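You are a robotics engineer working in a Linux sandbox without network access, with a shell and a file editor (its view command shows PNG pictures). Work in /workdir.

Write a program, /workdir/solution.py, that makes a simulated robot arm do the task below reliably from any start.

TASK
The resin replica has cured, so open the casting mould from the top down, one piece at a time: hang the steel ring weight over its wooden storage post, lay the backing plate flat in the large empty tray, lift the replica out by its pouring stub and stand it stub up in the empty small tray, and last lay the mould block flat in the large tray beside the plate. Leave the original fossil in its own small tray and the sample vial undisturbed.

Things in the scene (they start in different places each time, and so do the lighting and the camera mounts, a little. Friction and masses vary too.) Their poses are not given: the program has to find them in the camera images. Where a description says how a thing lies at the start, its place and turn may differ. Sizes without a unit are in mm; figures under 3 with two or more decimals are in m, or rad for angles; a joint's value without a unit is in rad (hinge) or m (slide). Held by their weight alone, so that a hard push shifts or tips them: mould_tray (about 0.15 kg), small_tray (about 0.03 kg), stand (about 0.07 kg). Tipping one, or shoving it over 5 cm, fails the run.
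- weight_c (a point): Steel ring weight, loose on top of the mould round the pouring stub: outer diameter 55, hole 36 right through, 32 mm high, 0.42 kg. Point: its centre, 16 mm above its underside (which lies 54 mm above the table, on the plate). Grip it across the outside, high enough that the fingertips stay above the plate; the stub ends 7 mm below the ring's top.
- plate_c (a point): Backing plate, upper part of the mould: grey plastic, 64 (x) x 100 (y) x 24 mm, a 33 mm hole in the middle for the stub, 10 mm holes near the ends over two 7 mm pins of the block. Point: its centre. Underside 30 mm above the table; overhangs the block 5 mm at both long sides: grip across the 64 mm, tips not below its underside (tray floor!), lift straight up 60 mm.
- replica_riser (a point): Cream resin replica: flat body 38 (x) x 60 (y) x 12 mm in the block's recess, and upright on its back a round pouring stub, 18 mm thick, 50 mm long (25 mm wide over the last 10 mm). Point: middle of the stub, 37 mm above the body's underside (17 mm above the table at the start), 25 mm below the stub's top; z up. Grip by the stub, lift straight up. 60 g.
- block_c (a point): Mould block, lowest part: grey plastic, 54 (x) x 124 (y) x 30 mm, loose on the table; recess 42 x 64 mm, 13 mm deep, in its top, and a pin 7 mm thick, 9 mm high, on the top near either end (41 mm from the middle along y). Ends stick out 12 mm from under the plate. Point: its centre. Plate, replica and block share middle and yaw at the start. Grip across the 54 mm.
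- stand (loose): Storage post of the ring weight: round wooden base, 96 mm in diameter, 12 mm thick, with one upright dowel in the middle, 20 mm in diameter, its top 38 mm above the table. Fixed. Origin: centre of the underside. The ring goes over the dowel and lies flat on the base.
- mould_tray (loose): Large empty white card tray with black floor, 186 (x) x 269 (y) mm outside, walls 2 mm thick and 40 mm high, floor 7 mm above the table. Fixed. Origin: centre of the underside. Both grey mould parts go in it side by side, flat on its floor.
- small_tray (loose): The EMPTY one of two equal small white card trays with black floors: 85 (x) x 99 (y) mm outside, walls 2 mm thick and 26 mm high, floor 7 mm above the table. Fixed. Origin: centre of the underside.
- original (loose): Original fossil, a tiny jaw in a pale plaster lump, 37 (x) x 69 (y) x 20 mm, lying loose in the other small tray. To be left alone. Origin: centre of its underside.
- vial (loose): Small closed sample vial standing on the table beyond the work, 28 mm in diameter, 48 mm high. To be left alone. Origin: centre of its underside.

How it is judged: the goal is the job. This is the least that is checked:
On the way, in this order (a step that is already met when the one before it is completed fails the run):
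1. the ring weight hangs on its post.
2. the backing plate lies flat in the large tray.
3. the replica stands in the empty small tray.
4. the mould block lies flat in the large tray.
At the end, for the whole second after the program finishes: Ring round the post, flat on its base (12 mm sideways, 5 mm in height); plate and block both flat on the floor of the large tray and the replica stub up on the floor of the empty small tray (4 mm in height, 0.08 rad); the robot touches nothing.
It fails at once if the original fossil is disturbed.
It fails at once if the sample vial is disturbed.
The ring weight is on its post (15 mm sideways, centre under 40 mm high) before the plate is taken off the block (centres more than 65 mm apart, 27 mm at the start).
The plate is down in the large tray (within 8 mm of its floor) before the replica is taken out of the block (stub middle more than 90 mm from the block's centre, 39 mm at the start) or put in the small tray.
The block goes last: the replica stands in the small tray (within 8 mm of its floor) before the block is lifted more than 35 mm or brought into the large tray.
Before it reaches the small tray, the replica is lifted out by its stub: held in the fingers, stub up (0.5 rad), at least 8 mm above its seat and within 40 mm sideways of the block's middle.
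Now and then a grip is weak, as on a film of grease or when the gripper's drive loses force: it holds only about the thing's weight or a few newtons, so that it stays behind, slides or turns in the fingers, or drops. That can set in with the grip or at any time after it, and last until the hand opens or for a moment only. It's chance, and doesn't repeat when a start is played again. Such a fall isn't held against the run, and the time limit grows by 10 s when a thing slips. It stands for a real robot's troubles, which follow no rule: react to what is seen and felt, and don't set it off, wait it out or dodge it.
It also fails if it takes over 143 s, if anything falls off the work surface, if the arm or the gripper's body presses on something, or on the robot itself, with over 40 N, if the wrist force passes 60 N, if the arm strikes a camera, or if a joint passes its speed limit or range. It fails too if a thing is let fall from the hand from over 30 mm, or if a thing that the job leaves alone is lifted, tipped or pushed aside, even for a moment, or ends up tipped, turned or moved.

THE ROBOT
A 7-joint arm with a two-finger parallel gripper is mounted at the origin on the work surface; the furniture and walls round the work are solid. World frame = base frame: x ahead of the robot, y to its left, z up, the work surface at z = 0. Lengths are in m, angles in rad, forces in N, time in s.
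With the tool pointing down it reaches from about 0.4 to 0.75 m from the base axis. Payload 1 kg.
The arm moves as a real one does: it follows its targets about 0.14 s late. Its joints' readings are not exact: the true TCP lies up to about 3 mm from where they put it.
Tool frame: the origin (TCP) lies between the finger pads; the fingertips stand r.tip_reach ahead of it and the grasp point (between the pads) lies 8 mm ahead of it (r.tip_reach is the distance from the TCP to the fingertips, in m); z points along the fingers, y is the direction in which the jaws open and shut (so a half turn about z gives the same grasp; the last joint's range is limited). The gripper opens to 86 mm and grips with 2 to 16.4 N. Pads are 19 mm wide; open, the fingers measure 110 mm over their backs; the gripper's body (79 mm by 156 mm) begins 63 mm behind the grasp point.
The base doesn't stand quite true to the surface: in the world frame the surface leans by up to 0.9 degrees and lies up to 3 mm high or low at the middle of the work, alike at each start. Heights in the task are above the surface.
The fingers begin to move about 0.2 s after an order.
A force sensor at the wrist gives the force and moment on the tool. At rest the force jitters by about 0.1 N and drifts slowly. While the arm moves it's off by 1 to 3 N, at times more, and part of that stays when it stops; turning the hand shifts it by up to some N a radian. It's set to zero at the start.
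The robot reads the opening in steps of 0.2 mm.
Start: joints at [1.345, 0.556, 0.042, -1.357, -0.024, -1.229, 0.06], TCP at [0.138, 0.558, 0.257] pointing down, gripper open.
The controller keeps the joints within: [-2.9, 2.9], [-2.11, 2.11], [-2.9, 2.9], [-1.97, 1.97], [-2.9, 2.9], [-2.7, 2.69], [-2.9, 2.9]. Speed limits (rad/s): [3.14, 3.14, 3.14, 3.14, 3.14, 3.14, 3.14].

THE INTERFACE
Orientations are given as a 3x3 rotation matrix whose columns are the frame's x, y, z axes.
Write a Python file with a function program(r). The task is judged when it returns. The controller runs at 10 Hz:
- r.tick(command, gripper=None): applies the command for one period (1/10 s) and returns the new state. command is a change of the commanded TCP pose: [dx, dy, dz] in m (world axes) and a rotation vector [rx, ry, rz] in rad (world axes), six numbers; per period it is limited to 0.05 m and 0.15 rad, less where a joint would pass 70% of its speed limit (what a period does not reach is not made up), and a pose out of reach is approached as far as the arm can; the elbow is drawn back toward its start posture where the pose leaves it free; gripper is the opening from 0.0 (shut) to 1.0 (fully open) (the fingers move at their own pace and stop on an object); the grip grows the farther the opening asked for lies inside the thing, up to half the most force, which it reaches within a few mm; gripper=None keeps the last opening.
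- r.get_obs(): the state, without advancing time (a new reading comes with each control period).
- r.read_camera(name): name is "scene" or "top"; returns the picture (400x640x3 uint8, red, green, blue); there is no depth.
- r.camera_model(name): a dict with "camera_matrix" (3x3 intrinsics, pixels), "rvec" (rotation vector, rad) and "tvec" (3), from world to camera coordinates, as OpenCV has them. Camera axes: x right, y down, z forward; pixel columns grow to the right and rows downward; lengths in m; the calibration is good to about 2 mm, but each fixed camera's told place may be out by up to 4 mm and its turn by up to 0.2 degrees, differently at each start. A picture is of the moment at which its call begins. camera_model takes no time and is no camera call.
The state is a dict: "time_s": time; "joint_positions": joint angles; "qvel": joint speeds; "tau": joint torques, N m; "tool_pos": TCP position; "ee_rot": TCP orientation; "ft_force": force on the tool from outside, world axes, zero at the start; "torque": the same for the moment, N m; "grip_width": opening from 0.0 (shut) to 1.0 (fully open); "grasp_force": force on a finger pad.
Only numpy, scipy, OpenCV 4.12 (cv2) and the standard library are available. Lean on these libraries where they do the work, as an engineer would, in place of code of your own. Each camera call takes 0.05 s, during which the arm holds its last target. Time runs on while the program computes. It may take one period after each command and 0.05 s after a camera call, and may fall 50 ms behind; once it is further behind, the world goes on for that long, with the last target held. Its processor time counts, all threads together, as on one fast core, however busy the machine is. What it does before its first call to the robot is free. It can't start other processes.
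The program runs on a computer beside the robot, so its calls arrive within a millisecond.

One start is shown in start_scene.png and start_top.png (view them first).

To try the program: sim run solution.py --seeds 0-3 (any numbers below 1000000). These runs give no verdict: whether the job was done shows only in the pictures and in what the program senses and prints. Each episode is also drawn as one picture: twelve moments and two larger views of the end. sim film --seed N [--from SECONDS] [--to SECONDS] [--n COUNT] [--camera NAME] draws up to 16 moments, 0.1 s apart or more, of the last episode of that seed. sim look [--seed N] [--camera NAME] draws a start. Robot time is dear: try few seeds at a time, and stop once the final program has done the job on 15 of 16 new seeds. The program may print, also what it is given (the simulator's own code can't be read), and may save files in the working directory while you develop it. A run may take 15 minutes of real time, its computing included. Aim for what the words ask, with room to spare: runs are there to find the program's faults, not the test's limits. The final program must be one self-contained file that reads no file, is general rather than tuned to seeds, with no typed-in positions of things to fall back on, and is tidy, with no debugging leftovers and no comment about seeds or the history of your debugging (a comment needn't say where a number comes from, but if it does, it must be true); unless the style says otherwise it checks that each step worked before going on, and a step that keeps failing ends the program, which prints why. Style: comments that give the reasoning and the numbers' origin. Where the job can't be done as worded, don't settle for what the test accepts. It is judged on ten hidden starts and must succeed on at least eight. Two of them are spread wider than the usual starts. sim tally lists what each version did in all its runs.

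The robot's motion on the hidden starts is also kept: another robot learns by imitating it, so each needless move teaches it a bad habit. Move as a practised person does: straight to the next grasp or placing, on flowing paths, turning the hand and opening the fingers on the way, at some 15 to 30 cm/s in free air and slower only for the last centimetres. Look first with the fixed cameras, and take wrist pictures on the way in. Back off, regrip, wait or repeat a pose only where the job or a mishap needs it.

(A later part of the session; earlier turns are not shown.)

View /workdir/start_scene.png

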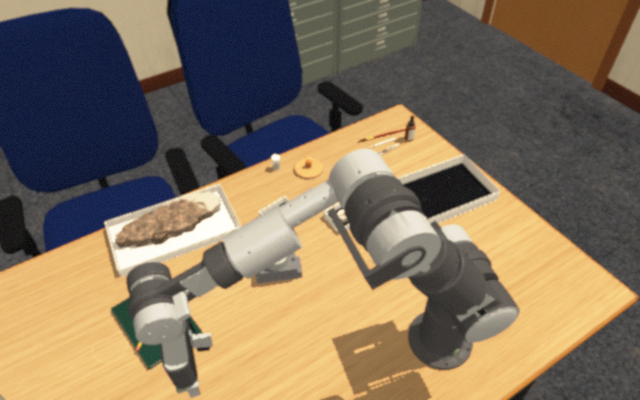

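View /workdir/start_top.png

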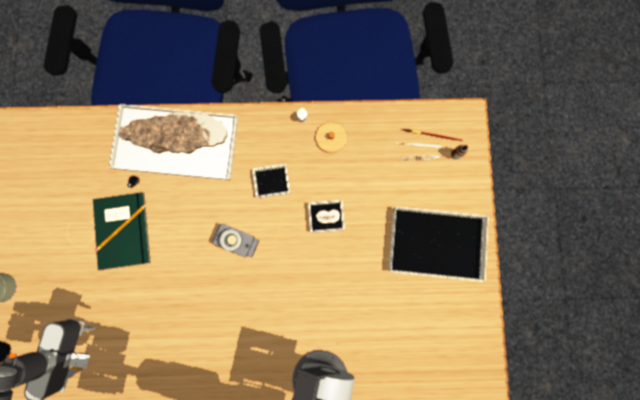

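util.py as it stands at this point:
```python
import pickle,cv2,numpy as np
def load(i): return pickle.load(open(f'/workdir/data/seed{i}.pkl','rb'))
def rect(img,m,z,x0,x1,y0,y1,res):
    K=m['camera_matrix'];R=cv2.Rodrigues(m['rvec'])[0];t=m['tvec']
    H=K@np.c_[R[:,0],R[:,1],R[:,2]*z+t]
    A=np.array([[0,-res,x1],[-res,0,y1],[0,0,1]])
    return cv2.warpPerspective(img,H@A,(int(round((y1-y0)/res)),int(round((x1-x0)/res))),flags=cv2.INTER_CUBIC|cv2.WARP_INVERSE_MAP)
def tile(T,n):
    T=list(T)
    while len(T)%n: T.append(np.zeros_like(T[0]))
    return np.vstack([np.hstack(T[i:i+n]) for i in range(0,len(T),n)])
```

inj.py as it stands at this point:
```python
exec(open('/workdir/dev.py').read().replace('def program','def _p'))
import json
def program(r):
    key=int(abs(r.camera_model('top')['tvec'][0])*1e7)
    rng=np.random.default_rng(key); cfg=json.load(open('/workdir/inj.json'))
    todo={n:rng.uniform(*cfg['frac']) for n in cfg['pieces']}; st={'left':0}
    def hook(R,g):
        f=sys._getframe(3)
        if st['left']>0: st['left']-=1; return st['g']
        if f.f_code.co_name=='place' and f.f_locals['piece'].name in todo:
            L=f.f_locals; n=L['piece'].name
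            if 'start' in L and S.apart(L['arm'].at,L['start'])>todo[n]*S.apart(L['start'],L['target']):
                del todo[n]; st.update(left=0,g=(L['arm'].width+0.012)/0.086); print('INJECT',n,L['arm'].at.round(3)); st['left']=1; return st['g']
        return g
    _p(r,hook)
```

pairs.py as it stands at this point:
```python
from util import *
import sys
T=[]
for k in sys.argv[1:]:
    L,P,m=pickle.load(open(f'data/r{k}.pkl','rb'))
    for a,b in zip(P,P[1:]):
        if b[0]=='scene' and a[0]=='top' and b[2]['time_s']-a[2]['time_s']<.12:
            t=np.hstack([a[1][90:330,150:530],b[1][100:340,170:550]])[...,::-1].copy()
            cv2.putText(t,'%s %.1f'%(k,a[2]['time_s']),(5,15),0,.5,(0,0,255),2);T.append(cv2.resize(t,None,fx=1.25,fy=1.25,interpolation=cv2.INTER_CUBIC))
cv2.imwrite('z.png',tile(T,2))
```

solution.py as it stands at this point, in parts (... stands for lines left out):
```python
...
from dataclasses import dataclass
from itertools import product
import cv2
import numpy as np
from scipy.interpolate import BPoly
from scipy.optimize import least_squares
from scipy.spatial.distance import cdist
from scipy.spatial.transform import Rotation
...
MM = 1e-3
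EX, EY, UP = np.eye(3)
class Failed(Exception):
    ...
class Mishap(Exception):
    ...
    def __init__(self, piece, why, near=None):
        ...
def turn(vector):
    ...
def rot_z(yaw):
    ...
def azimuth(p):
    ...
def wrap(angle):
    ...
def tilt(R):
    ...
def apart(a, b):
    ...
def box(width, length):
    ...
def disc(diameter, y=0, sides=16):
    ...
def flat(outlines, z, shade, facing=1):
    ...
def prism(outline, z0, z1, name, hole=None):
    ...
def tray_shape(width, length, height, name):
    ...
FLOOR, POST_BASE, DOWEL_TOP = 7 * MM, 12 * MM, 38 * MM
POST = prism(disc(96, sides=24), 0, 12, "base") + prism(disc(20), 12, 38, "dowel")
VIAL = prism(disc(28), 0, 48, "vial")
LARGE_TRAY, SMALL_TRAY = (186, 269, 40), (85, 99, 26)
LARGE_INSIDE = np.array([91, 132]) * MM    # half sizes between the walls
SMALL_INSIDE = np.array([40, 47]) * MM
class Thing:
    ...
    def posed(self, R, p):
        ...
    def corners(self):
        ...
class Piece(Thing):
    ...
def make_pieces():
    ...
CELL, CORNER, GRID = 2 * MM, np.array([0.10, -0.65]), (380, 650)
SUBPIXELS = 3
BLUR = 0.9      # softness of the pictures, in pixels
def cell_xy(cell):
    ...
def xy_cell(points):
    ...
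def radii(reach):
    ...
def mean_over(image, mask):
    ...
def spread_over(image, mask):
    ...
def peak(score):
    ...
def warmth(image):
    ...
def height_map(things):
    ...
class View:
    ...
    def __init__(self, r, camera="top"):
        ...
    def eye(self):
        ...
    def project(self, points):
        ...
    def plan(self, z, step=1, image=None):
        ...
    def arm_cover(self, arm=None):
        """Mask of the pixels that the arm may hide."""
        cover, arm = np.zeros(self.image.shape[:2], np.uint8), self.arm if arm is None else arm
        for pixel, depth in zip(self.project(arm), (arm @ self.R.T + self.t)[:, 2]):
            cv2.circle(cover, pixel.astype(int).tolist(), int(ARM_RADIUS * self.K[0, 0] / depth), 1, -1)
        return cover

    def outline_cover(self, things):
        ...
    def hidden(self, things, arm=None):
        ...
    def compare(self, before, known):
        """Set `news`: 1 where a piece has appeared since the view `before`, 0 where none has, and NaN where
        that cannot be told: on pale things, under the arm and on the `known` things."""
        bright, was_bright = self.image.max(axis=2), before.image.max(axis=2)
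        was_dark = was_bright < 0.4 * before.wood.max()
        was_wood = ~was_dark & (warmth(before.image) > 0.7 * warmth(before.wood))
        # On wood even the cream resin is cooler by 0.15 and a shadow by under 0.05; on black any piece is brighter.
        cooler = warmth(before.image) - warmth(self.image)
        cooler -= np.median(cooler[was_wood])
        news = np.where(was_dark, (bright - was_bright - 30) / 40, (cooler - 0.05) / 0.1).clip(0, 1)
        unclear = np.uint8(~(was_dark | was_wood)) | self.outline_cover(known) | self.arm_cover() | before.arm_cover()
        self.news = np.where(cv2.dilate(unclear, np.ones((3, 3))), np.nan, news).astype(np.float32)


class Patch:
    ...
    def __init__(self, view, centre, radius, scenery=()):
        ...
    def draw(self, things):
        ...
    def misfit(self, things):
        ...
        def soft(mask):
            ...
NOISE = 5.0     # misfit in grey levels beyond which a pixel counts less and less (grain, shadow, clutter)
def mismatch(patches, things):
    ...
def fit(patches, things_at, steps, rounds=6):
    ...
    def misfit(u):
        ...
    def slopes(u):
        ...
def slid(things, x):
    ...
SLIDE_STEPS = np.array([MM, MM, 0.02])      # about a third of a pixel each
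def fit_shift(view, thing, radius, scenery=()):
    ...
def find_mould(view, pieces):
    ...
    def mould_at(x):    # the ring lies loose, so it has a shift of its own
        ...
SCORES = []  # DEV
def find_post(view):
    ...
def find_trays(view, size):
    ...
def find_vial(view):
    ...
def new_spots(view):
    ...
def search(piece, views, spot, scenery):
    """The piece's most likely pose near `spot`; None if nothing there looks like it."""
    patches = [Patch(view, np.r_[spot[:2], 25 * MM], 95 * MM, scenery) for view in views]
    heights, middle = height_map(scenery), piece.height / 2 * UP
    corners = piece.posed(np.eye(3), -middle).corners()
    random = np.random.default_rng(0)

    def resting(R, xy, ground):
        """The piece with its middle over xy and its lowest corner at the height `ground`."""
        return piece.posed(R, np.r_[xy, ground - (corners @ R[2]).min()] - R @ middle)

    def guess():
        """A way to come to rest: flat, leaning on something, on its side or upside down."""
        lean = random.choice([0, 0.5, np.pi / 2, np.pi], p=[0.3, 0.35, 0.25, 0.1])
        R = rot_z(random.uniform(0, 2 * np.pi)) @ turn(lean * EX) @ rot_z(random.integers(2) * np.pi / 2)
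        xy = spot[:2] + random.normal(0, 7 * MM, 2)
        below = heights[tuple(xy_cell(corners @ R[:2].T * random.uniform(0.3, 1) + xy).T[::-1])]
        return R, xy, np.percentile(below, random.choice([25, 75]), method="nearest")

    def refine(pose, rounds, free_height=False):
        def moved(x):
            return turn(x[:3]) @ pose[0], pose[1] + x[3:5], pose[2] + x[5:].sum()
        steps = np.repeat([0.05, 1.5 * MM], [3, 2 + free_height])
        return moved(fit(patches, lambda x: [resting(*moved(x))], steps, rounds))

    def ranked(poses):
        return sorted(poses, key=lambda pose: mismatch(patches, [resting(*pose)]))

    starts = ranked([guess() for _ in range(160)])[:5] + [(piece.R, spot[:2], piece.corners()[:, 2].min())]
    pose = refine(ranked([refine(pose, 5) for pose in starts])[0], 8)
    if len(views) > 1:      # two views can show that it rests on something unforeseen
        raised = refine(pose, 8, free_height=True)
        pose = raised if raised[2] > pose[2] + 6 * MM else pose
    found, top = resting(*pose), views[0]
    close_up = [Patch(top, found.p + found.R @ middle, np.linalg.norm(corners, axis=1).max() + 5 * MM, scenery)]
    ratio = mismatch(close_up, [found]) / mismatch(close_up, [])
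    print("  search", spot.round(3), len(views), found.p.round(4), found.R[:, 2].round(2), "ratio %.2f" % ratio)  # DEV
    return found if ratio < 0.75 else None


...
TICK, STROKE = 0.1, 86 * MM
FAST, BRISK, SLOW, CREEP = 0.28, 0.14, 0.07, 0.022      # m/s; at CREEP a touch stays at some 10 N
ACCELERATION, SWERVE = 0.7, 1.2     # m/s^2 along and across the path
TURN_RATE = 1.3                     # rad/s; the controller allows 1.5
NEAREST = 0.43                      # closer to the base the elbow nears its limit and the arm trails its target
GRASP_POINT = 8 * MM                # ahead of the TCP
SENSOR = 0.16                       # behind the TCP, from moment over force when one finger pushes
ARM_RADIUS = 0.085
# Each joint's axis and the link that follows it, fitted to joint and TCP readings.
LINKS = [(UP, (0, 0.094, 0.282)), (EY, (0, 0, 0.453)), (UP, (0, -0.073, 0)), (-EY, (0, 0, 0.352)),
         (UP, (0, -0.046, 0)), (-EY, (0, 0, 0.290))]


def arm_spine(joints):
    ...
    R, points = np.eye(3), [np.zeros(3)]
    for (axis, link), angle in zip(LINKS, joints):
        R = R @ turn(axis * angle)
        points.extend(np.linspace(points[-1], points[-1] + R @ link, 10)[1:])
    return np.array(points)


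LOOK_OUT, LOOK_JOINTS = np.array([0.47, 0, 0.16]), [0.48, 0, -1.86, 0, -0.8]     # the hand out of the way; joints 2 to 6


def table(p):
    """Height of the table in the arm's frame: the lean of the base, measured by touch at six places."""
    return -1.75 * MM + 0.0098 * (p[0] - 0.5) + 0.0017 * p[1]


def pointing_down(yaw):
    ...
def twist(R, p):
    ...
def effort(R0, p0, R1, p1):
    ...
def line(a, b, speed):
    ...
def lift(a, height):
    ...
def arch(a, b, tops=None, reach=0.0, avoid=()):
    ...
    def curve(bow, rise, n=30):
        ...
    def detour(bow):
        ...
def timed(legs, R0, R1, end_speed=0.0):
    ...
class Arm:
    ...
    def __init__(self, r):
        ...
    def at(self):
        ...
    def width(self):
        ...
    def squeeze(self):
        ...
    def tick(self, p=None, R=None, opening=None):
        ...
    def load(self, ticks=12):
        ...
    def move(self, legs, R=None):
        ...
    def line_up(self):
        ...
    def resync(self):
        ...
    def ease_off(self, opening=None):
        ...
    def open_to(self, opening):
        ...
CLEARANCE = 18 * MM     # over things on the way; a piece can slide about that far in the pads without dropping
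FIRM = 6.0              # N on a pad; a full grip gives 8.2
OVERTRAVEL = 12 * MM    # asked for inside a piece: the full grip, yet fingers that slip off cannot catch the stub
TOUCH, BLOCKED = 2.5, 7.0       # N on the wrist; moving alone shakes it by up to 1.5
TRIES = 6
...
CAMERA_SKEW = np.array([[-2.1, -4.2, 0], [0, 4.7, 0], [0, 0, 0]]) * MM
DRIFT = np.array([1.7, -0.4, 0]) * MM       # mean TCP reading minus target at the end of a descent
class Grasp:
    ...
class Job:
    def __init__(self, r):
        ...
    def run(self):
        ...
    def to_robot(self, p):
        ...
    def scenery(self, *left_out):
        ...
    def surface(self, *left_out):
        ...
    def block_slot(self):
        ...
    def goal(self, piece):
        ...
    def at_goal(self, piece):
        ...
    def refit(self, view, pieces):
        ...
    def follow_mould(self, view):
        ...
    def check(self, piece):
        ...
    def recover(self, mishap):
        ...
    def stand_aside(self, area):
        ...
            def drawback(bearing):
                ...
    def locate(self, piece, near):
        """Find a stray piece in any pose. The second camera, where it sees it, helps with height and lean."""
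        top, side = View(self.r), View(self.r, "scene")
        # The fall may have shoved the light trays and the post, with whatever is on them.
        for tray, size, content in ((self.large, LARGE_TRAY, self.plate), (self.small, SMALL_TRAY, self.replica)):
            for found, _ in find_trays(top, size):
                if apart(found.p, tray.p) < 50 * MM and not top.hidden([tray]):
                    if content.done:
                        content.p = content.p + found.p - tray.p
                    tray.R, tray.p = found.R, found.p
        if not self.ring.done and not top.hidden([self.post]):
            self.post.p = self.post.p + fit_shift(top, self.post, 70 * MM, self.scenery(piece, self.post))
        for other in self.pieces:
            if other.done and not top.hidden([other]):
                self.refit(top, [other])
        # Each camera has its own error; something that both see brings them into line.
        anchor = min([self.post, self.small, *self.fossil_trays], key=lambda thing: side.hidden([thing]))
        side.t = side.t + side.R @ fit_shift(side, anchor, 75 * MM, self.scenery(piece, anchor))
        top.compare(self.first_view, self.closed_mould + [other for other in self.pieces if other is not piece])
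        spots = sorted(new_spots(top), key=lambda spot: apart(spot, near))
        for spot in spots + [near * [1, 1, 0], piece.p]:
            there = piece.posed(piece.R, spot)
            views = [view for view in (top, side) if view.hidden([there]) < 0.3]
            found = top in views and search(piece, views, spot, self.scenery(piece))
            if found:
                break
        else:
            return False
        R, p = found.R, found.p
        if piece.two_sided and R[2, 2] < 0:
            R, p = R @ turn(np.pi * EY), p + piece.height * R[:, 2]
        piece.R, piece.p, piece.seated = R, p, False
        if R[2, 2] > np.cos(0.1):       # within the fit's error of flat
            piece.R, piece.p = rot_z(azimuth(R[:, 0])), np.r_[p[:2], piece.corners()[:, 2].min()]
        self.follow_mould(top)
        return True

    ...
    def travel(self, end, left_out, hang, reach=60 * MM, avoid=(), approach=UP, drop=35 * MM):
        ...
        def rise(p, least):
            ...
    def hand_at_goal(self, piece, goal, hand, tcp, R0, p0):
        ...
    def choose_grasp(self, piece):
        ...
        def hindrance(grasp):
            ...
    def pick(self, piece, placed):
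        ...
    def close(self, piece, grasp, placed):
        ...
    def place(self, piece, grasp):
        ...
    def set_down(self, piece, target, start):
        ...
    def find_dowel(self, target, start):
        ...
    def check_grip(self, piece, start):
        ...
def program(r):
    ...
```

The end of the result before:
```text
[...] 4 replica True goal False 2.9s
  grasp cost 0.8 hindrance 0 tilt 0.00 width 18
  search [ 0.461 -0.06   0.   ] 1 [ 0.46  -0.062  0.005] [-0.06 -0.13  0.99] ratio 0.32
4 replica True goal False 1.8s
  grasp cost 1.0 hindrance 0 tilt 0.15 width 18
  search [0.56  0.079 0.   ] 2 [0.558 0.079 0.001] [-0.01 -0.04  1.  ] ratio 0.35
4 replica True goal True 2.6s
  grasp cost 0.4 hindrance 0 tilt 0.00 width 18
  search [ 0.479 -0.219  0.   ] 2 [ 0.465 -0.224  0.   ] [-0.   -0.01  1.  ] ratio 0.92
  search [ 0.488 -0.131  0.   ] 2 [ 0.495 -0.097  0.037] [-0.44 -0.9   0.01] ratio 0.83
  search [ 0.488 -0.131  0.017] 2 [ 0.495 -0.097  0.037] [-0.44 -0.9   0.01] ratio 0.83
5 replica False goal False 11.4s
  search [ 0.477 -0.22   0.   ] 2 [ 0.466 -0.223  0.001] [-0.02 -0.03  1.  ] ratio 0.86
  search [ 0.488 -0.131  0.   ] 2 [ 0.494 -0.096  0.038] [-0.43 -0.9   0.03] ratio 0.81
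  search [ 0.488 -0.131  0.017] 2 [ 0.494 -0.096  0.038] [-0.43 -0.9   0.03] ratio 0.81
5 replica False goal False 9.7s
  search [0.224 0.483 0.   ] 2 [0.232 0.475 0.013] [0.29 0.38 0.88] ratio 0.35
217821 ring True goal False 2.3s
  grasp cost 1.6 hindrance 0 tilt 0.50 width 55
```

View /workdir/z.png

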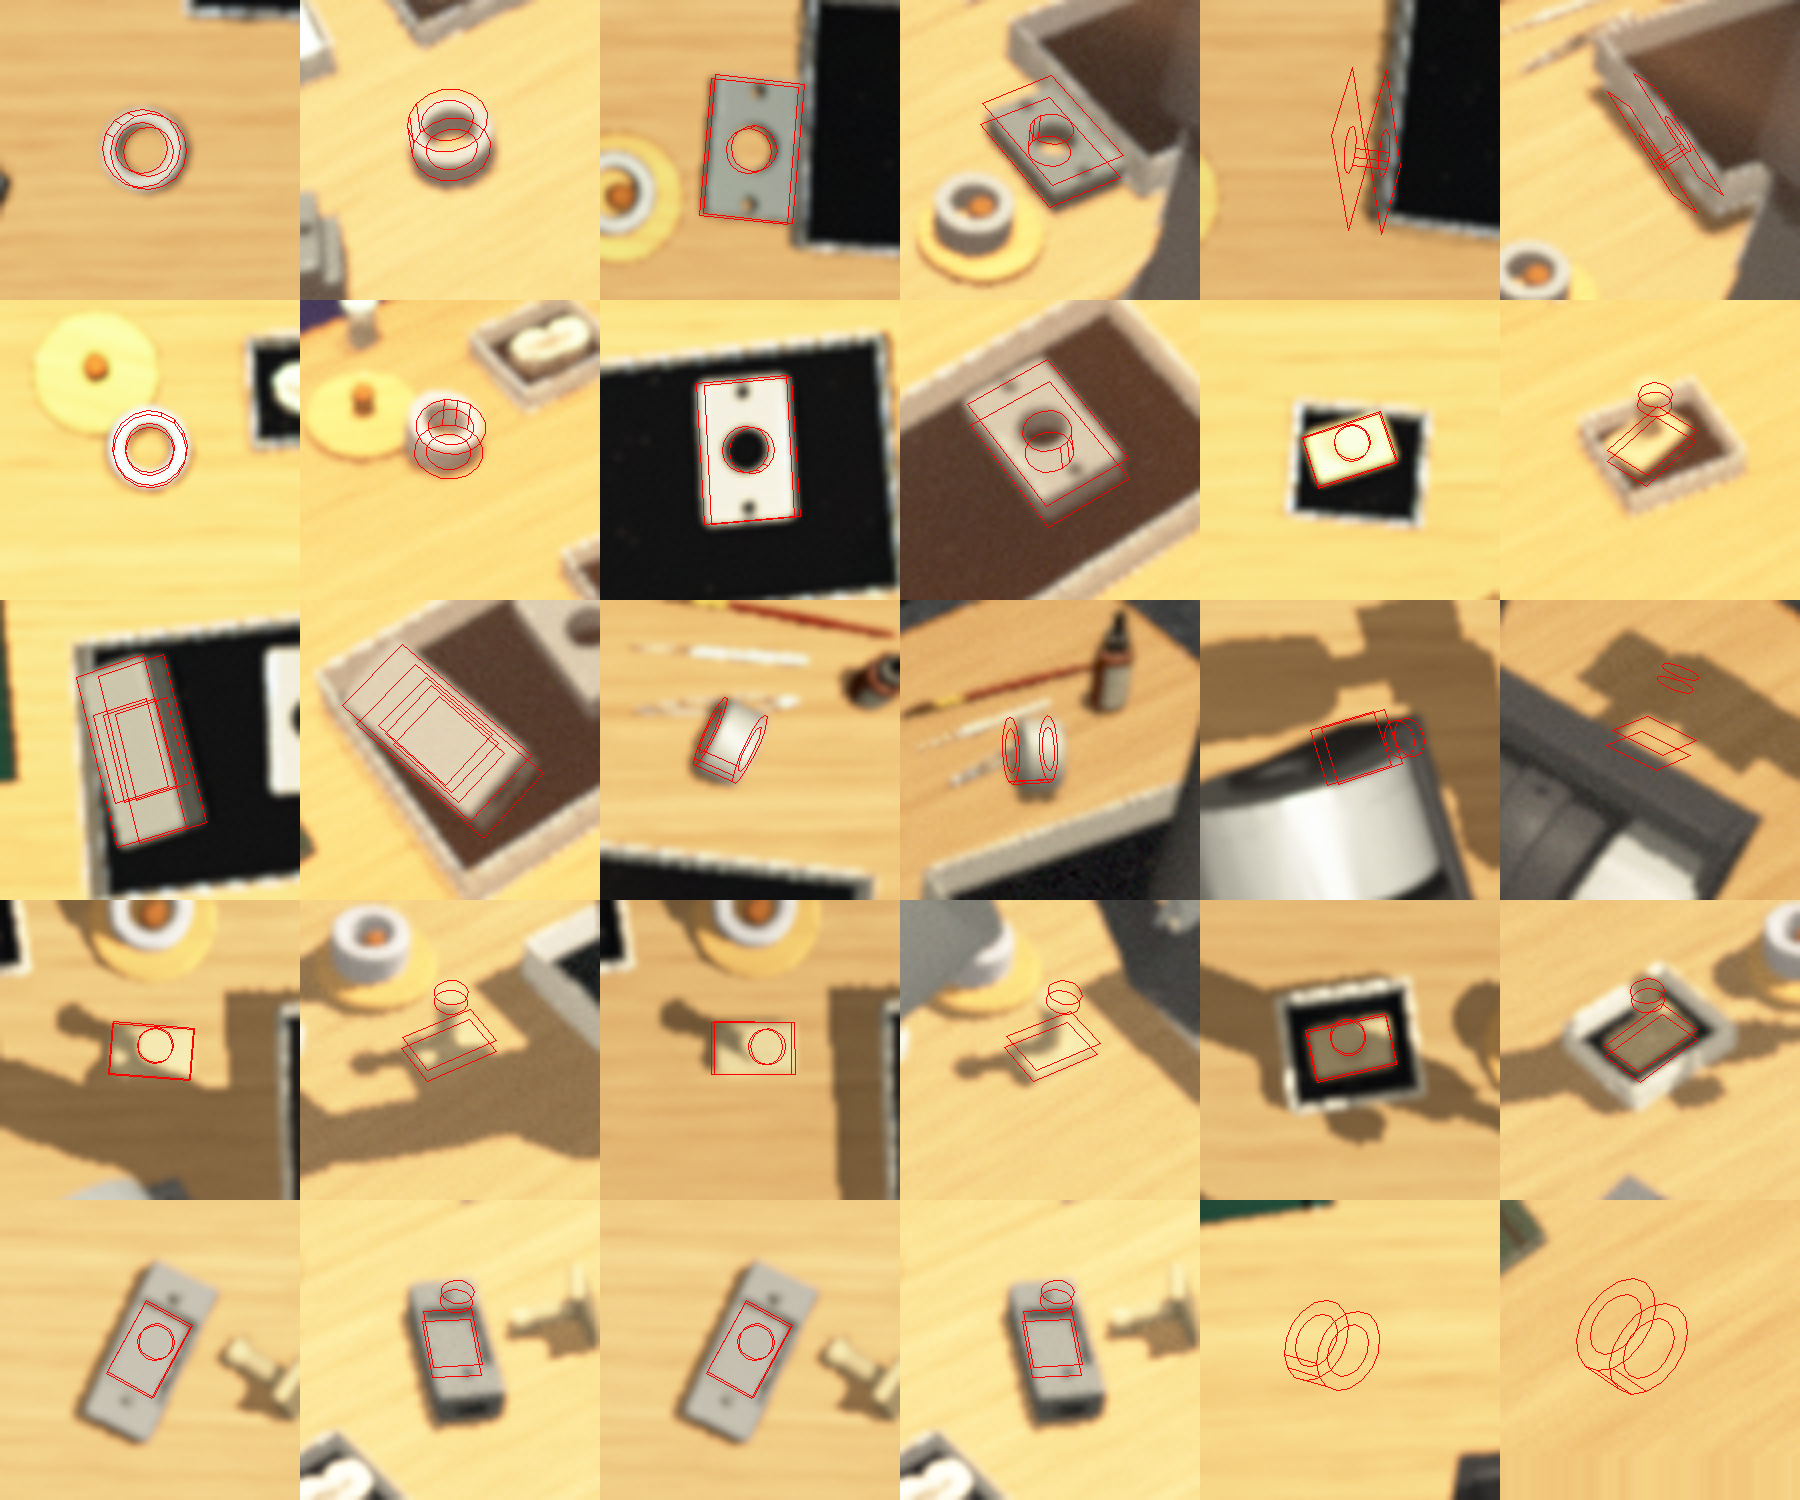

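```bash
cd /workdir; python3 - <<'E'
exec(open('ed.py').read())
between("        news = np.where(was_dark","        self.news = np.where(cv2",'''        news = np.where(was_dark, (bright - was_bright - 30) / 40, (cooler - 0.05) / 0.1).clip(0, 1)
        # A shadow that has gone, or a tray that has moved, bares wood or black floor, which is no piece.
        bare = (warmth(self.image) > warmth(self.wood) - 0.05) | (bright < 0.3 * self.wood.max())
        unclear = np.uint8(~(was_dark | was_wood)) | self.outline_cover(known) | self.arm_cover() | before.arm_cover()
        news[bare & (news > 0.5)] = np.nan
''')
rep('''        for pixel, depth in zip(self.project(arm), (arm @ self.R.T + self.t)[:, 2]):
            cv2.circle(cover, pixel.astype(int).tolist(), int(ARM_RADIUS * self.K[0, 0] / depth), 1, -1)''',
'''        sizes = arm[:, 3] * self.K[0, 0] / (arm[:, :3] @ self.R[2] + self.t[2])
        for pixel, size in zip(self.project(arm[:, :3]), sizes):
            cv2.circle(cover, pixel.astype(int).tolist(), int(size), 1, -1)''')
between("ARM_RADIUS = ","LOOK_OUT,",'''# Each joint's axis, the link that follows it (fitted to joint and TCP readings), and radii that enclose the
# link's two ends in the pictures.
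LINKS = [(UP, (0, 0.094, 0.282), (0.10, 0.13)), (EY, (0, 0, 0.453), (0.07, 0.08)), (UP, (0, -0.073, 0), (0.12, 0.135)),
         (-EY, (0, 0, 0.352), (0.07, 0.07)), (UP, (0, -0.046, 0), (0.09, 0.09)), (-EY, (0, 0, 0.290), (0.10, 0.085))]
''')
rep('''LOOK_OUT, LOOK_JOINTS = np.array([0.47, 0, 0.16]), [0.48, 0, -1.86, 0, -0.8]     # the hand out of the way; joints 2 to 6
''','''LOOK_OUT, LOOK_JOINTS = np.array([0.47, 0, 0.16]), [0.48, 0, -1.86, 0, -0.8]     # TCP and joints 2 to 6, standing aside


def arm_spine(joints):
    """Balls (x, y, z, radius) that enclose the arm, from the base to the TCP."""
    R, p, balls = np.eye(3), np.zeros(3), []
    for (axis, link, (first, last)), angle in zip(LINKS, joints):
        R = R @ turn(axis * angle)
        balls.extend(np.linspace(np.r_[p, first], np.r_[p + R @ link, last], 10))
        p = p + R @ link
    return np.array(balls)
''')
between("    def guess():","    def refine(",'''    def guess(lean):
        R = rot_z(random.uniform(0, 2 * np.pi)) @ turn(lean * EX) @ rot_z(random.integers(2) * np.pi / 2)
        xy = spot[:2] + random.normal(0, 6 * MM, 2)
        below = heights[tuple(xy_cell(corners @ R[:2].T * random.uniform(0.3, 1) + xy).T[::-1])]
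        return R, xy, np.percentile(below, random.choice([25, 75]), method="nearest")

''')
between("    def refine(pose","    if len(views) > 1:",'''    def refine(pose, seen, rounds, free_height=False):
        def moved(x):
            return turn(x[:3]) @ pose[0], pose[1] + x[3:5], pose[2] + x[5:].sum()
        steps = np.repeat([0.05, 1.5 * MM], [3, 2 + free_height])
        return moved(fit(seen, lambda x: [resting(*moved(x))], steps, rounds))

    def ranked(poses, seen):
        return sorted(poses, key=lambda pose: mismatch(seen, [resting(*pose)]))

    # It is as it was, flat, leaning on something or on its side. The top view alone narrows each case down.
    starts = [(piece.R, spot[:2], piece.corners()[:, 2].min())]
    for lean, number in ((0.0, 30), (0.5, 50), (1.7, 70)):
        starts += ranked([guess(lean) for _ in range(number)], patches[:1])[:2]
    pose = refine(ranked([refine(pose, patches[:1], 6) for pose in starts], patches)[0], patches, 8)
''')
rep("refine(pose, 8, free_height=True)","refine(pose, patches, 6, free_height=True)")
rep('''    patches = [Patch(view, np.r_[spot[:2], 25 * MM], 95 * MM, scenery) for view in views]
    heights, middle = height_map(scenery), piece.height / 2 * UP
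    corners = piece.posed(np.eye(3), -middle).corners()
    random = np.random.default_rng(0)
''','''    heights, middle = height_map(scenery), piece.height / 2 * UP
    corners = piece.posed(np.eye(3), -middle).corners()
    radius, random = np.linalg.norm(corners, axis=1).max(), np.random.default_rng(0)
    centre = np.r_[spot[:2], heights[tuple(xy_cell(spot)[::-1])] / 2 + 20 * MM]
    patches = [Patch(view, centre, radius + 35 * MM, scenery) for view in views]
''')
rep("np.linalg.norm(corners, axis=1).max() + 5 * MM","radius + 5 * MM")
rep('''        for spot in spots + [near * [1, 1, 0], piece.p]:
''','''        for spot in (near * [1, 1, 0], piece.p):    # on the mould or on something white it shows no spot
            if all(apart(spot, other) > 25 * MM for other in spots):
                spots.append(spot)
        for spot in spots:
''')
save()
E
grep -n "^def arm_spine" solution.py
OPENBLAS_NUM_THREADS=1 python3 replay.py 1,ring,plate 2,ring,plate,replica,block 3,ring,replica 4,replica,replica,replica 5,replica,replica 217821,ring | grep -v refit
python3 - <<'E'
from util import *
import solution as S
T=[]
for k in (3,4):
  L,P,m=pickle.load(open(f'data/r{k}.pkl','rb'))
  class F:
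    def camera_model(s,n): return m[n]
    def read_camera(s,n): return p[1]
    def get_obs(s): return p[2]
  for p in P[:8]:
    v=S.View(F(),p[0]);im=p[1][...,::-1].copy();cv2.drawContours(im,cv2.findContours(v.arm_cover(),0,1)[0],-1,(0,0,255));T.append(cv2.resize(im,None,fx=.7,fy=.7))
cv2.imwrite('z2.png',tile(T,4))
E
```

View /workdir/z.png

View /workdir/z2.png

```text
503:def arm_spine(joints):
  search [0.464 0.23  0.   ] 2 [0.462 0.227 0.001] [-0.03  0.03  1.  ] ratio 0.21
1 ring True goal False 1.3s
  grasp cost 0.8 hindrance 0 tilt 0.00 width 55
  search [ 0.453 -0.188  0.   ] 2 [ 0.45  -0.193  0.001] [0.01 0.03 1.  ] ratio 0.12
1 plate True goal False 2.9s
  grasp cost 6.5 hindrance 0 tilt 0.00 width 17
  search [0.635 0.011 0.   ] 2 [0.633 0.009 0.004] [-0.13 -0.01  0.99] ratio 0.28
2 ring True goal False 1.6s
  grasp cost 0.9 hindrance 0 tilt 0.13 width 55
  search [0.376 0.272 0.   ] 2 [0.374 0.269 0.008] [-0.01 -0.02  1.  ] ratio 0.05
2 plate True goal True 2.2s
  grasp cost 1.2 hindrance 0 tilt 0.00 width 64
  search [ 0.454 -0.041  0.   ] 2 [ 0.458 -0.038  0.011] [ 0.06 -0.09  0.99] ratio 0.29
2 replica True goal True 2.3s
  grasp cost 1.1 hindrance 0 tilt 0.11 width 18
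  search [ 0.408 -0.037  0.   ] 2 [ 0.408 -0.039  0.032] [-0.99  0.1  -0.11] ratio 0.98
  search [0.354 0.394 0.   ] 2 [0.355 0.388 0.014] [-0.07  0.24  0.97] ratio 0.05
2 block True goal False 6.2s
  grasp cost 6.8 hindrance 0 tilt 0.25 width 6
  search [ 0.601 -0.307  0.   ] 2 [ 0.605 -0.291  0.029] [-0.38 -0.92 -0.05] ratio 0.27
3 ring True goal False 1.1s
  grasp cost 6.4 hindrance 0 tilt 0.87 width 55
  search [0.513 0.221 0.   ] 2 [0.515 0.22  0.018] [-0.01  0.01  1.  ] ratio 0.49
3 replica True goal False 1.7s
  grasp cost 2.8 hindrance 0 tilt 0.00 width 18
  search [ 0.461 -0.062  0.   ] 2 [ 0.459 -0.06   0.003] [ 0.02 -0.09  1.  ] ratio 0.39
4 replica True goal False 1.5s
  grasp cost 0.8 hindrance 0 tilt 0.00 width 18
  search [ 0.461 -0.06   0.   ] 1 [ 0.46  -0.06   0.011] [-0.07 -0.31  0.95] ratio 0.39
4 replica True goal False 1.7s
  grasp cost 1.3 hindrance 0 tilt 0.32 width 18
  search [0.56  0.079 0.   ] 2 [0.557 0.078 0.009] [-0.07 -0.01  1.  ] ratio 0.35
4 replica True goal True 1.9s
  grasp cost 0.4 hindrance 0 tilt 0.00 width 18
  search [ 0.479 -0.219  0.   ] 2 [ 0.475 -0.224  0.008] [0.11 0.2  0.97] ratio 0.85
  search [ 0.488 -0.131  0.   ] 2 [ 0.48  -0.116  0.02 ] [ 0.02 -0.1   1.  ] ratio 0.93
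5 replica False goal False 3.8s
  search [ 0.477 -0.22   0.   ] 2 [ 0.456 -0.239  0.032] [ 0.53  0.82 -0.2 ] ratio 0.68
5 replica True goal False 2.2s
   Failed('the replica lies where the hand cannot take it')
  search [0.246 0.518 0.   ] 2 [0.23  0.515 0.03 ] [ 0.92 -0.37 -0.09] ratio 0.17
217821 ring True goal False 1.0s
  grasp cost 7.4 hindrance 0 tilt 0.83 width 55
```

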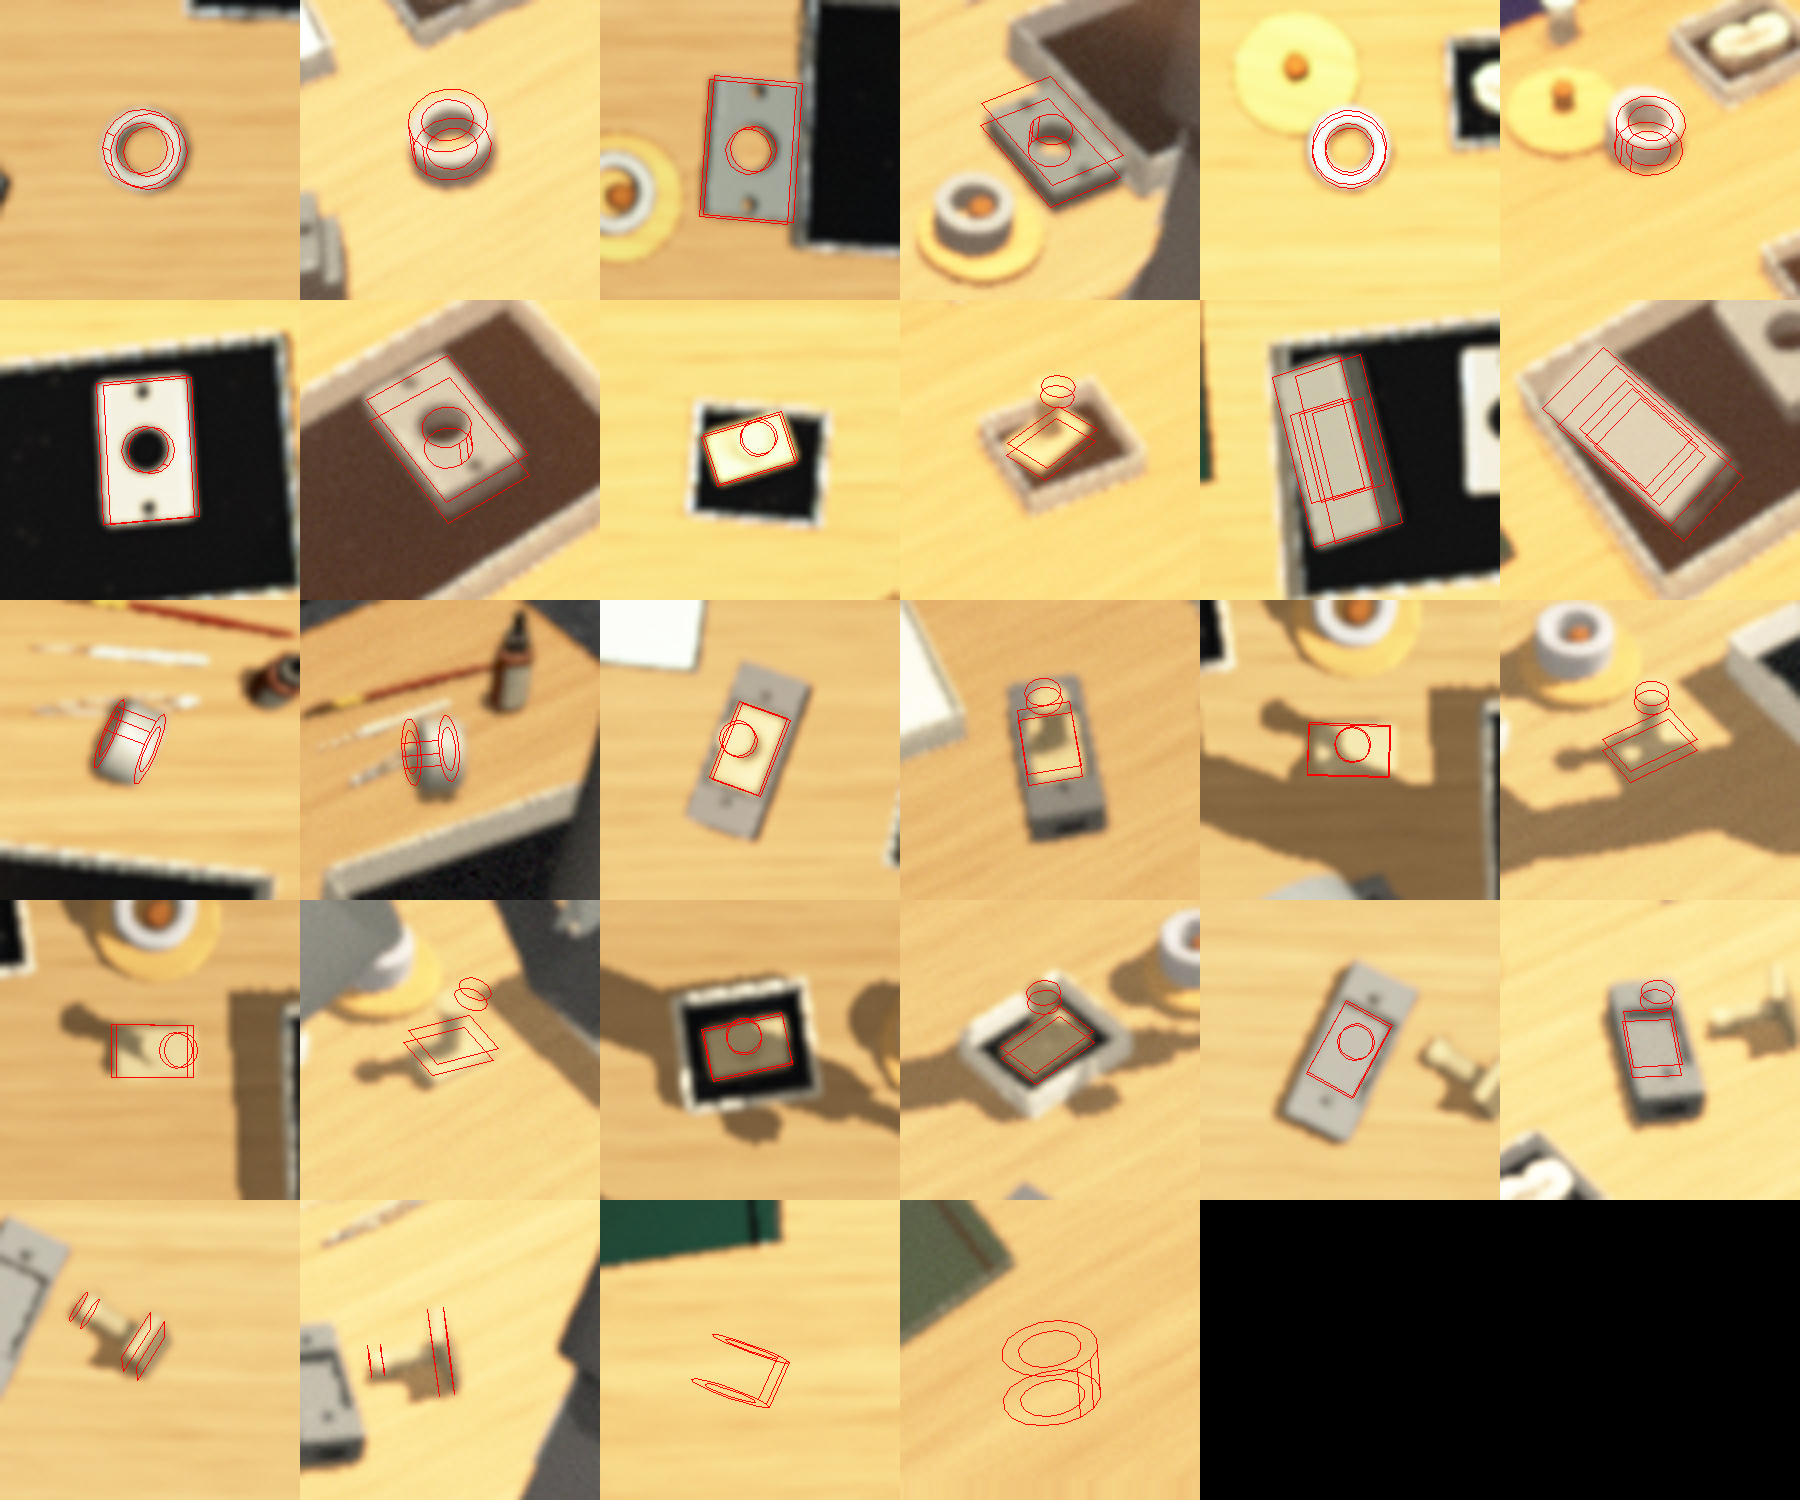

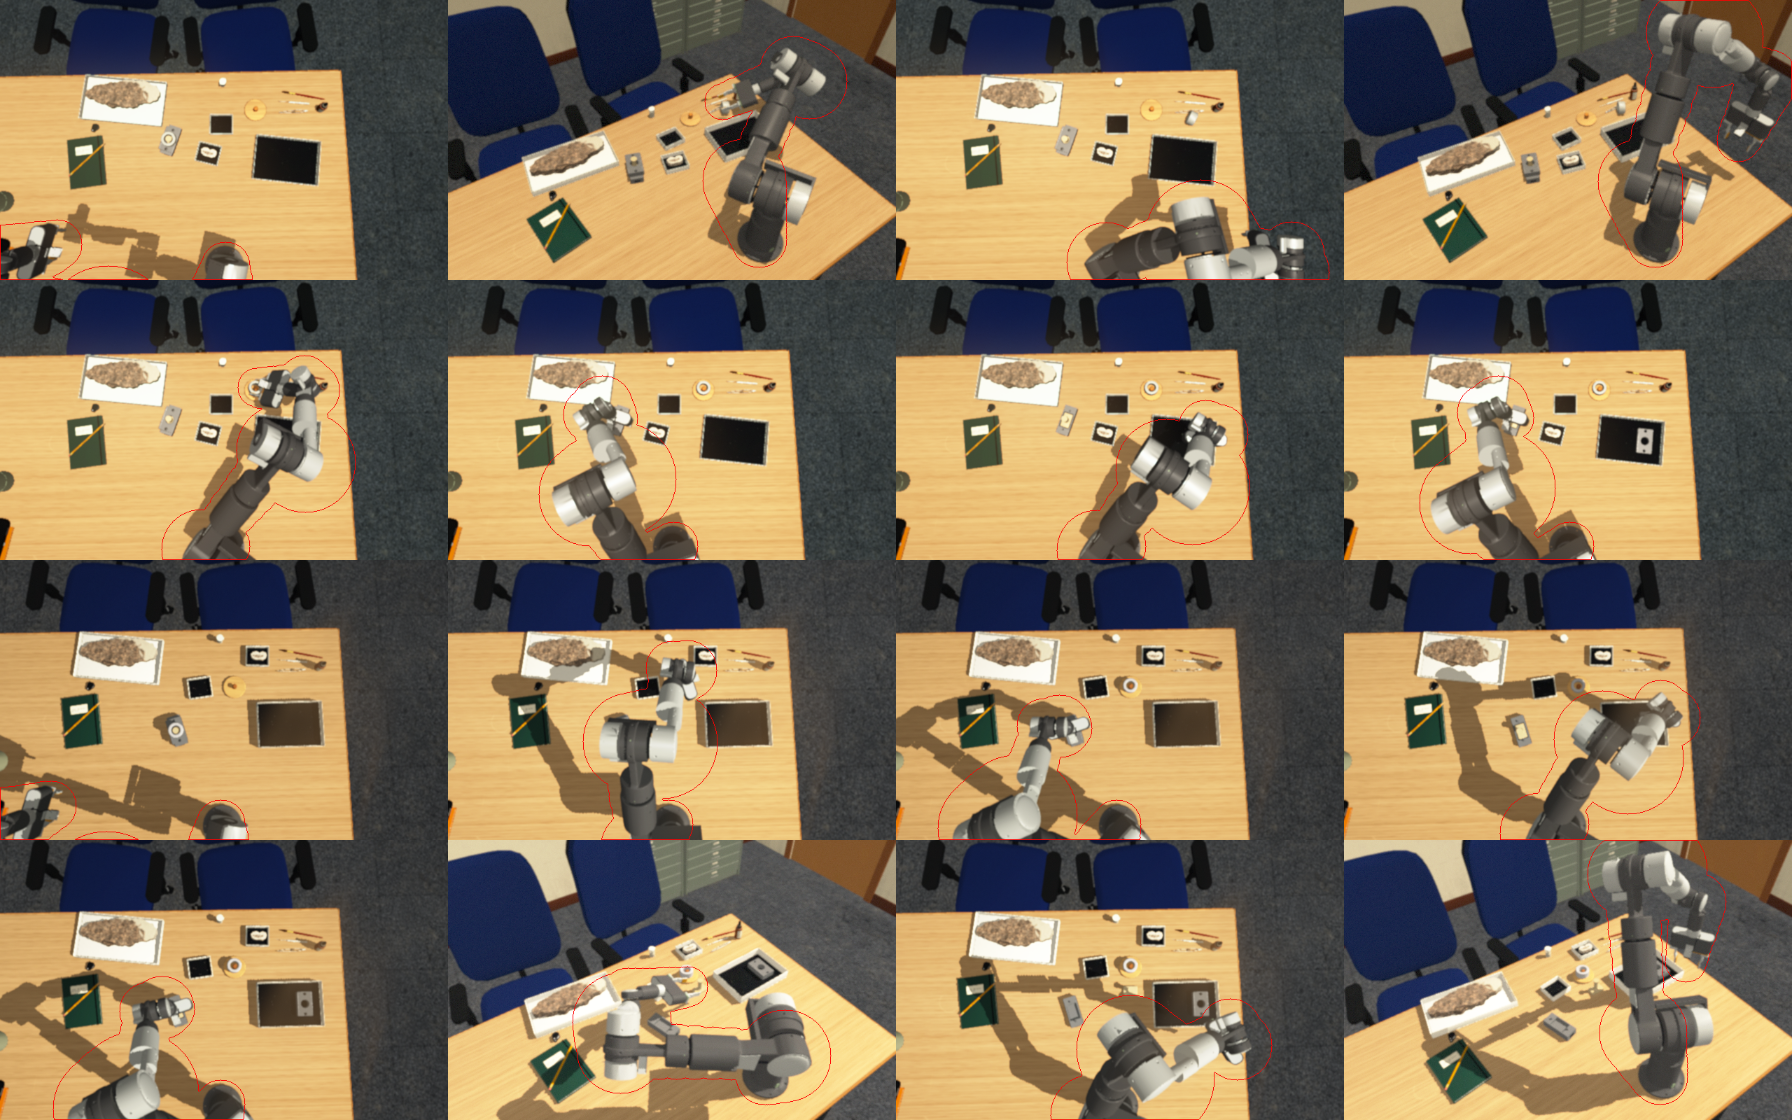

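```bash
cd /workdir; python3 - <<'E'
exec(open('ed.py').read())
rep("(0.12, 0.135))","(0.13, 0.08))")
between("    found, top = resting(*pose), views[0]","    print(\"  search",'''    found = resting(*pose)
    below = heights[tuple(xy_cell(found.corners()).T[::-1])]
    if tilt(found.R) < (0.1 if np.ptp(below) > 3 * MM else 0.7):     # within the fit's error, or nothing to lean on
        upright = rot_z(azimuth(found.R[:, 0])) @ turn(np.pi * EX * (found.R[2, 2] < 0))
        found = resting(upright, found.p[:2] + (found.R @ middle)[:2] * piece.two_sided, pose[2])
    # The verdict goes by the colours alone: a true find explains half of the misfit round it or more.
    close_up = Patch(views[0], found.p + found.R @ middle, radius + 5 * MM, scenery)
    close_up.news = None
    ratio = mismatch([close_up], [found]) / mismatch([close_up], [])
''')
rep("return found if ratio < 0.75 else None","return found if ratio < 0.8 else None")
between("        if R[2, 2] > np.cos(0.1):","        self.follow_mould(top)","")
save()
E
OPENBLAS_NUM_THREADS=1 python3 replay.py 1,ring,plate 2,ring,plate,replica,block 3,ring,replica 4,replica,replica,replica 5,replica,replica 217821,ring | grep  search
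echo '{"pieces":["ring","plate","replica","block"],"frac":[0.0,0.9]}' > inj.json; sim run inj.py --seeds 25-27 | tee -a all.log | grep -v "drawn\|printed\|refit\|error"
```

```text
  search [0.464 0.23  0.   ] 2 [0.461 0.227 0.   ] [0. 0. 1.] ratio 0.18
  search [ 0.453 -0.188  0.   ] 2 [ 0.45  -0.193  0.   ] [0. 0. 1.] ratio 0.13
  search [0.635 0.011 0.   ] 2 [0.633 0.009 0.004] [-0.13 -0.01  0.99] ratio 0.24
  search [0.376 0.272 0.   ] 2 [0.374 0.269 0.007] [0. 0. 1.] ratio 0.04
  search [ 0.454 -0.041  0.   ] 2 [ 0.458 -0.038  0.007] [0. 0. 1.] ratio 0.27
  search [ 0.488 -0.049  0.   ] 2 [ 0.495 -0.048  0.073] [-0.97 -0.24 -0.09] ratio 1.22
  search [0.354 0.394 0.   ] 2 [0.356 0.39  0.014] [-0.08  0.2   0.98] ratio 0.08
  search [ 0.601 -0.307  0.   ] 2 [ 0.605 -0.291  0.029] [-0.38 -0.92 -0.05] ratio 0.35
  search [0.513 0.221 0.   ] 2 [0.515 0.22  0.017] [0. 0. 1.] ratio 0.54
  search [ 0.47  -0.062  0.   ] 2 [ 0.458 -0.059  0.   ] [0. 0. 1.] ratio 0.69
  search [ 0.461 -0.06   0.   ] 1 [ 0.46 -0.06  0.  ] [0. 0. 1.] ratio 0.68
  search [0.56  0.079 0.   ] 2 [0.557 0.078 0.007] [0. 0. 1.] ratio 0.48
  search [ 0.479 -0.219  0.   ] 2 [ 0.475 -0.224  0.   ] [0. 0. 1.] ratio 0.64
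  search [ 0.477 -0.22   0.   ] 2 [ 0.456 -0.239  0.032] [ 0.55  0.81 -0.19] ratio 0.64
  search [0.246 0.532 0.   ] 2 [0.256 0.501 0.027] [-0.86  0.52  0.02] ratio 0.63
seed 25: ran (66.33 s, 6.33 s of it while the program computed)
  peaks (forces smoothed over 0.04 s; joint_speed as a share of its limit): {'wrist_N': 14.22, 'joint_speed': 0.45}
      close ring width 56.0 squeeze 8.2 -3.4
    INJECT ring [ 0.533 -0.058  0.133]
    7.9 s: the ring has slipped from the fingers
      search [0.432 0.042 0.   ] 2 [0.4285 0.0406 0.    ] [0. 0. 1.] ratio 0.38
      grasp cost 1.0 hindrance 0 tilt 0.00 width 55
      close ring width 54.2 squeeze 8.2 None
      touch ring high 0.1 F 6.5 track 0.5 0.1
      close plate width 64.6 squeeze 8.2 None
    INJECT plate [0.447 0.106 0.128]
    24.2 s: the plate has slipped from the fingers
      search [0.429 0.236 0.   ] 2 [0.4265 0.2326 0.0072] [0. 0. 1.] ratio 0.04
      grasp cost 0.9 hindrance 0 tilt 0.00 width 64
      close plate width 64.4 squeeze 8.2 None
      touch plate high 0.1 F 13.0 track 0.1 0.3
      close replica width 17.9 squeeze 8.2 None
    INJECT replica [ 0.479 -0.063  0.11 ]
    41.1 s: the replica has slipped from the fingers
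      search [ 0.521 -0.303  0.017] 1 [ 0.5031 -0.2997  0.0343] [0.57 0.06 0.82] ratio 0.64
      grasp cost 3.9 hindrance 0 tilt 0.21 width 18
      close replica width 6.0 squeeze 0.0 None
    48.7 s: the replica is not between the fingers
      search [ 0.468 -0.037  0.   ] 2 [ 0.4648 -0.0306  0.007 ] [0. 0. 1.] ratio 0.33
      close block width 54.4 squeeze 8.2 None
    INJECT block [0.424 0.126 0.134]
    60.4 s: the block has slipped from the fingers
      search [0.417 0.235 0.   ] 2 [0.4138 0.2374 0.    ] [0. 0. 1.] ratio 0.27
    The mould is open and every piece is in its place.
    key 208948
seed 26: ran (68.71 s, 4.01 s of it while the program computed)
  peaks (forces smoothed over 0.04 s; joint_speed as a share of its limit): {'wrist_N': 4.39, 'joint_speed': 0.67}
      close ring width 56.0 squeeze 8.2 5.3
    6.1 s: the ring has slipped from the fingers
      search [0.246 0.514 0.   ] 2 [0.2272 0.5081 0.0273] [ 1.    0.04 -0.01] ratio 0.45
      grasp cost 9.8 hindrance 0 tilt 0.76 width 55
      close ring width 43.1 squeeze 0.0 None
    16.5 s: the ring is not between the fingers
      search [0.247 0.515 0.   ] 2 [0.2579 0.5084 0.0271] [-1.   -0.    0.05] ratio 0.43
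      grasp cost 9.9 hindrance 0 tilt 0.72 width 55
      close ring width 43.1 squeeze 0.0 None
    31.4 s: the ring is not between the fingers
      search [0.246 0.513 0.   ] 2 [0.2265 0.5077 0.0283] [ 1.    0.05 -0.04] ratio 0.45
      grasp cost 8.5 hindrance 0 tilt 0.73 width 55
      close ring width 43.1 squeeze 0.0 None
    40.9 s: the ring is not between the fingers
      search [0.247 0.515 0.   ] 2 [0.2267 0.5086 0.0287] [ 1.   -0.07 -0.05] ratio 0.43
      grasp cost 9.7 hindrance 0 tilt 1.12 width 55
      close ring width 43.1 squeeze 0.0 None
    56.1 s: the ring is not between the fingers
      search [0.246 0.514 0.   ] 2 [0.2261 0.5086 0.0293] [ 1.   -0.04 -0.07] ratio 0.44
      grasp cost 8.2 hindrance 0 tilt 0.70 width 55
      close ring width 43.1 squeeze 0.0 None
    66.1 s: the ring is not between the fingers
    Stopped: the ring is not between the fingers; that makes 6 failed tries.
    key 34332
seed 27: ran (64.13 s, 9.72 s of it while the program computed)
  peaks (forces smoothed over 0.04 s; joint_speed as a share of its limit): {'wrist_N': 45.85, 'joint_speed': 0.49}
      close ring width 56.0 squeeze 8.2 -5.3
    INJECT ring [ 0.688 -0.069  0.111]
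      dowel 24.457062105690852 [-2.59  0.23 13.77 -0.04  0.58 -0.11] [-5.5 -4.4  0. ]
    7.5 s: the ring has slipped from the fingers
      search [ 0.716 -0.118  0.   ] 2 [ 0.7083 -0.118   0.012 ] [0. 0. 1.] ratio 0.27
      close plate width 64.4 squeeze 8.2 None
    INJECT plate [ 0.458 -0.165  0.112]
    19.4 s: the plate has slipped from the fingers
      search [ 0.459 -0.26   0.   ] 1 [ 0.4536 -0.2628  0.0072] [0. 0. 1.] ratio 0.05
      close replica width 17.9 squeeze 8.2 None
    INJECT replica [0.529 0.252 0.126]
    29.1 s: the replica has slipped from the fingers
      search [0.567 0.135 0.   ] 2 [0.5861 0.1723 0.0364] [-0.62 -0.75 -0.23] ratio 0.98
      search [0.58  0.044 0.   ] 2 [0.6152 0.0499 0.0387] [-0.98  0.05 -0.17] ratio 1.00
      search [0.571 0.203 0.   ] 2 [0.5707 0.2042 0.    ] [0. 0. 1.] ratio 0.64
      grasp cost 1.1 hindrance 0 tilt 0.00 width 18
    38.6 s: the replica is not where the fingers came down
      search [0.57  0.202 0.   ] 2 [0.5728 0.1784 0.0331] [-0.41  0.87 -0.29] ratio 0.62
      grasp cost 11.5 hindrance 0 tilt 0.91 width 18
      close replica width 18.8 squeeze 7.3 -13.2
      touch replica high 4.6 F 3.1 track -0.2 -0.5
      close block width 54.4 squeeze 6.2 None
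    INJECT block [0.47  0.11  0.099]
    57.3 s: the block has slipped from the fingers
      search [0.525 0.031 0.   ] 2 [0.4671 0.0179 0.0674] [ 0.73  0.26 -0.64] ratio 0.33
    Stopped: the block has fallen over too far to be turned back.
    key 258564
3 run
```

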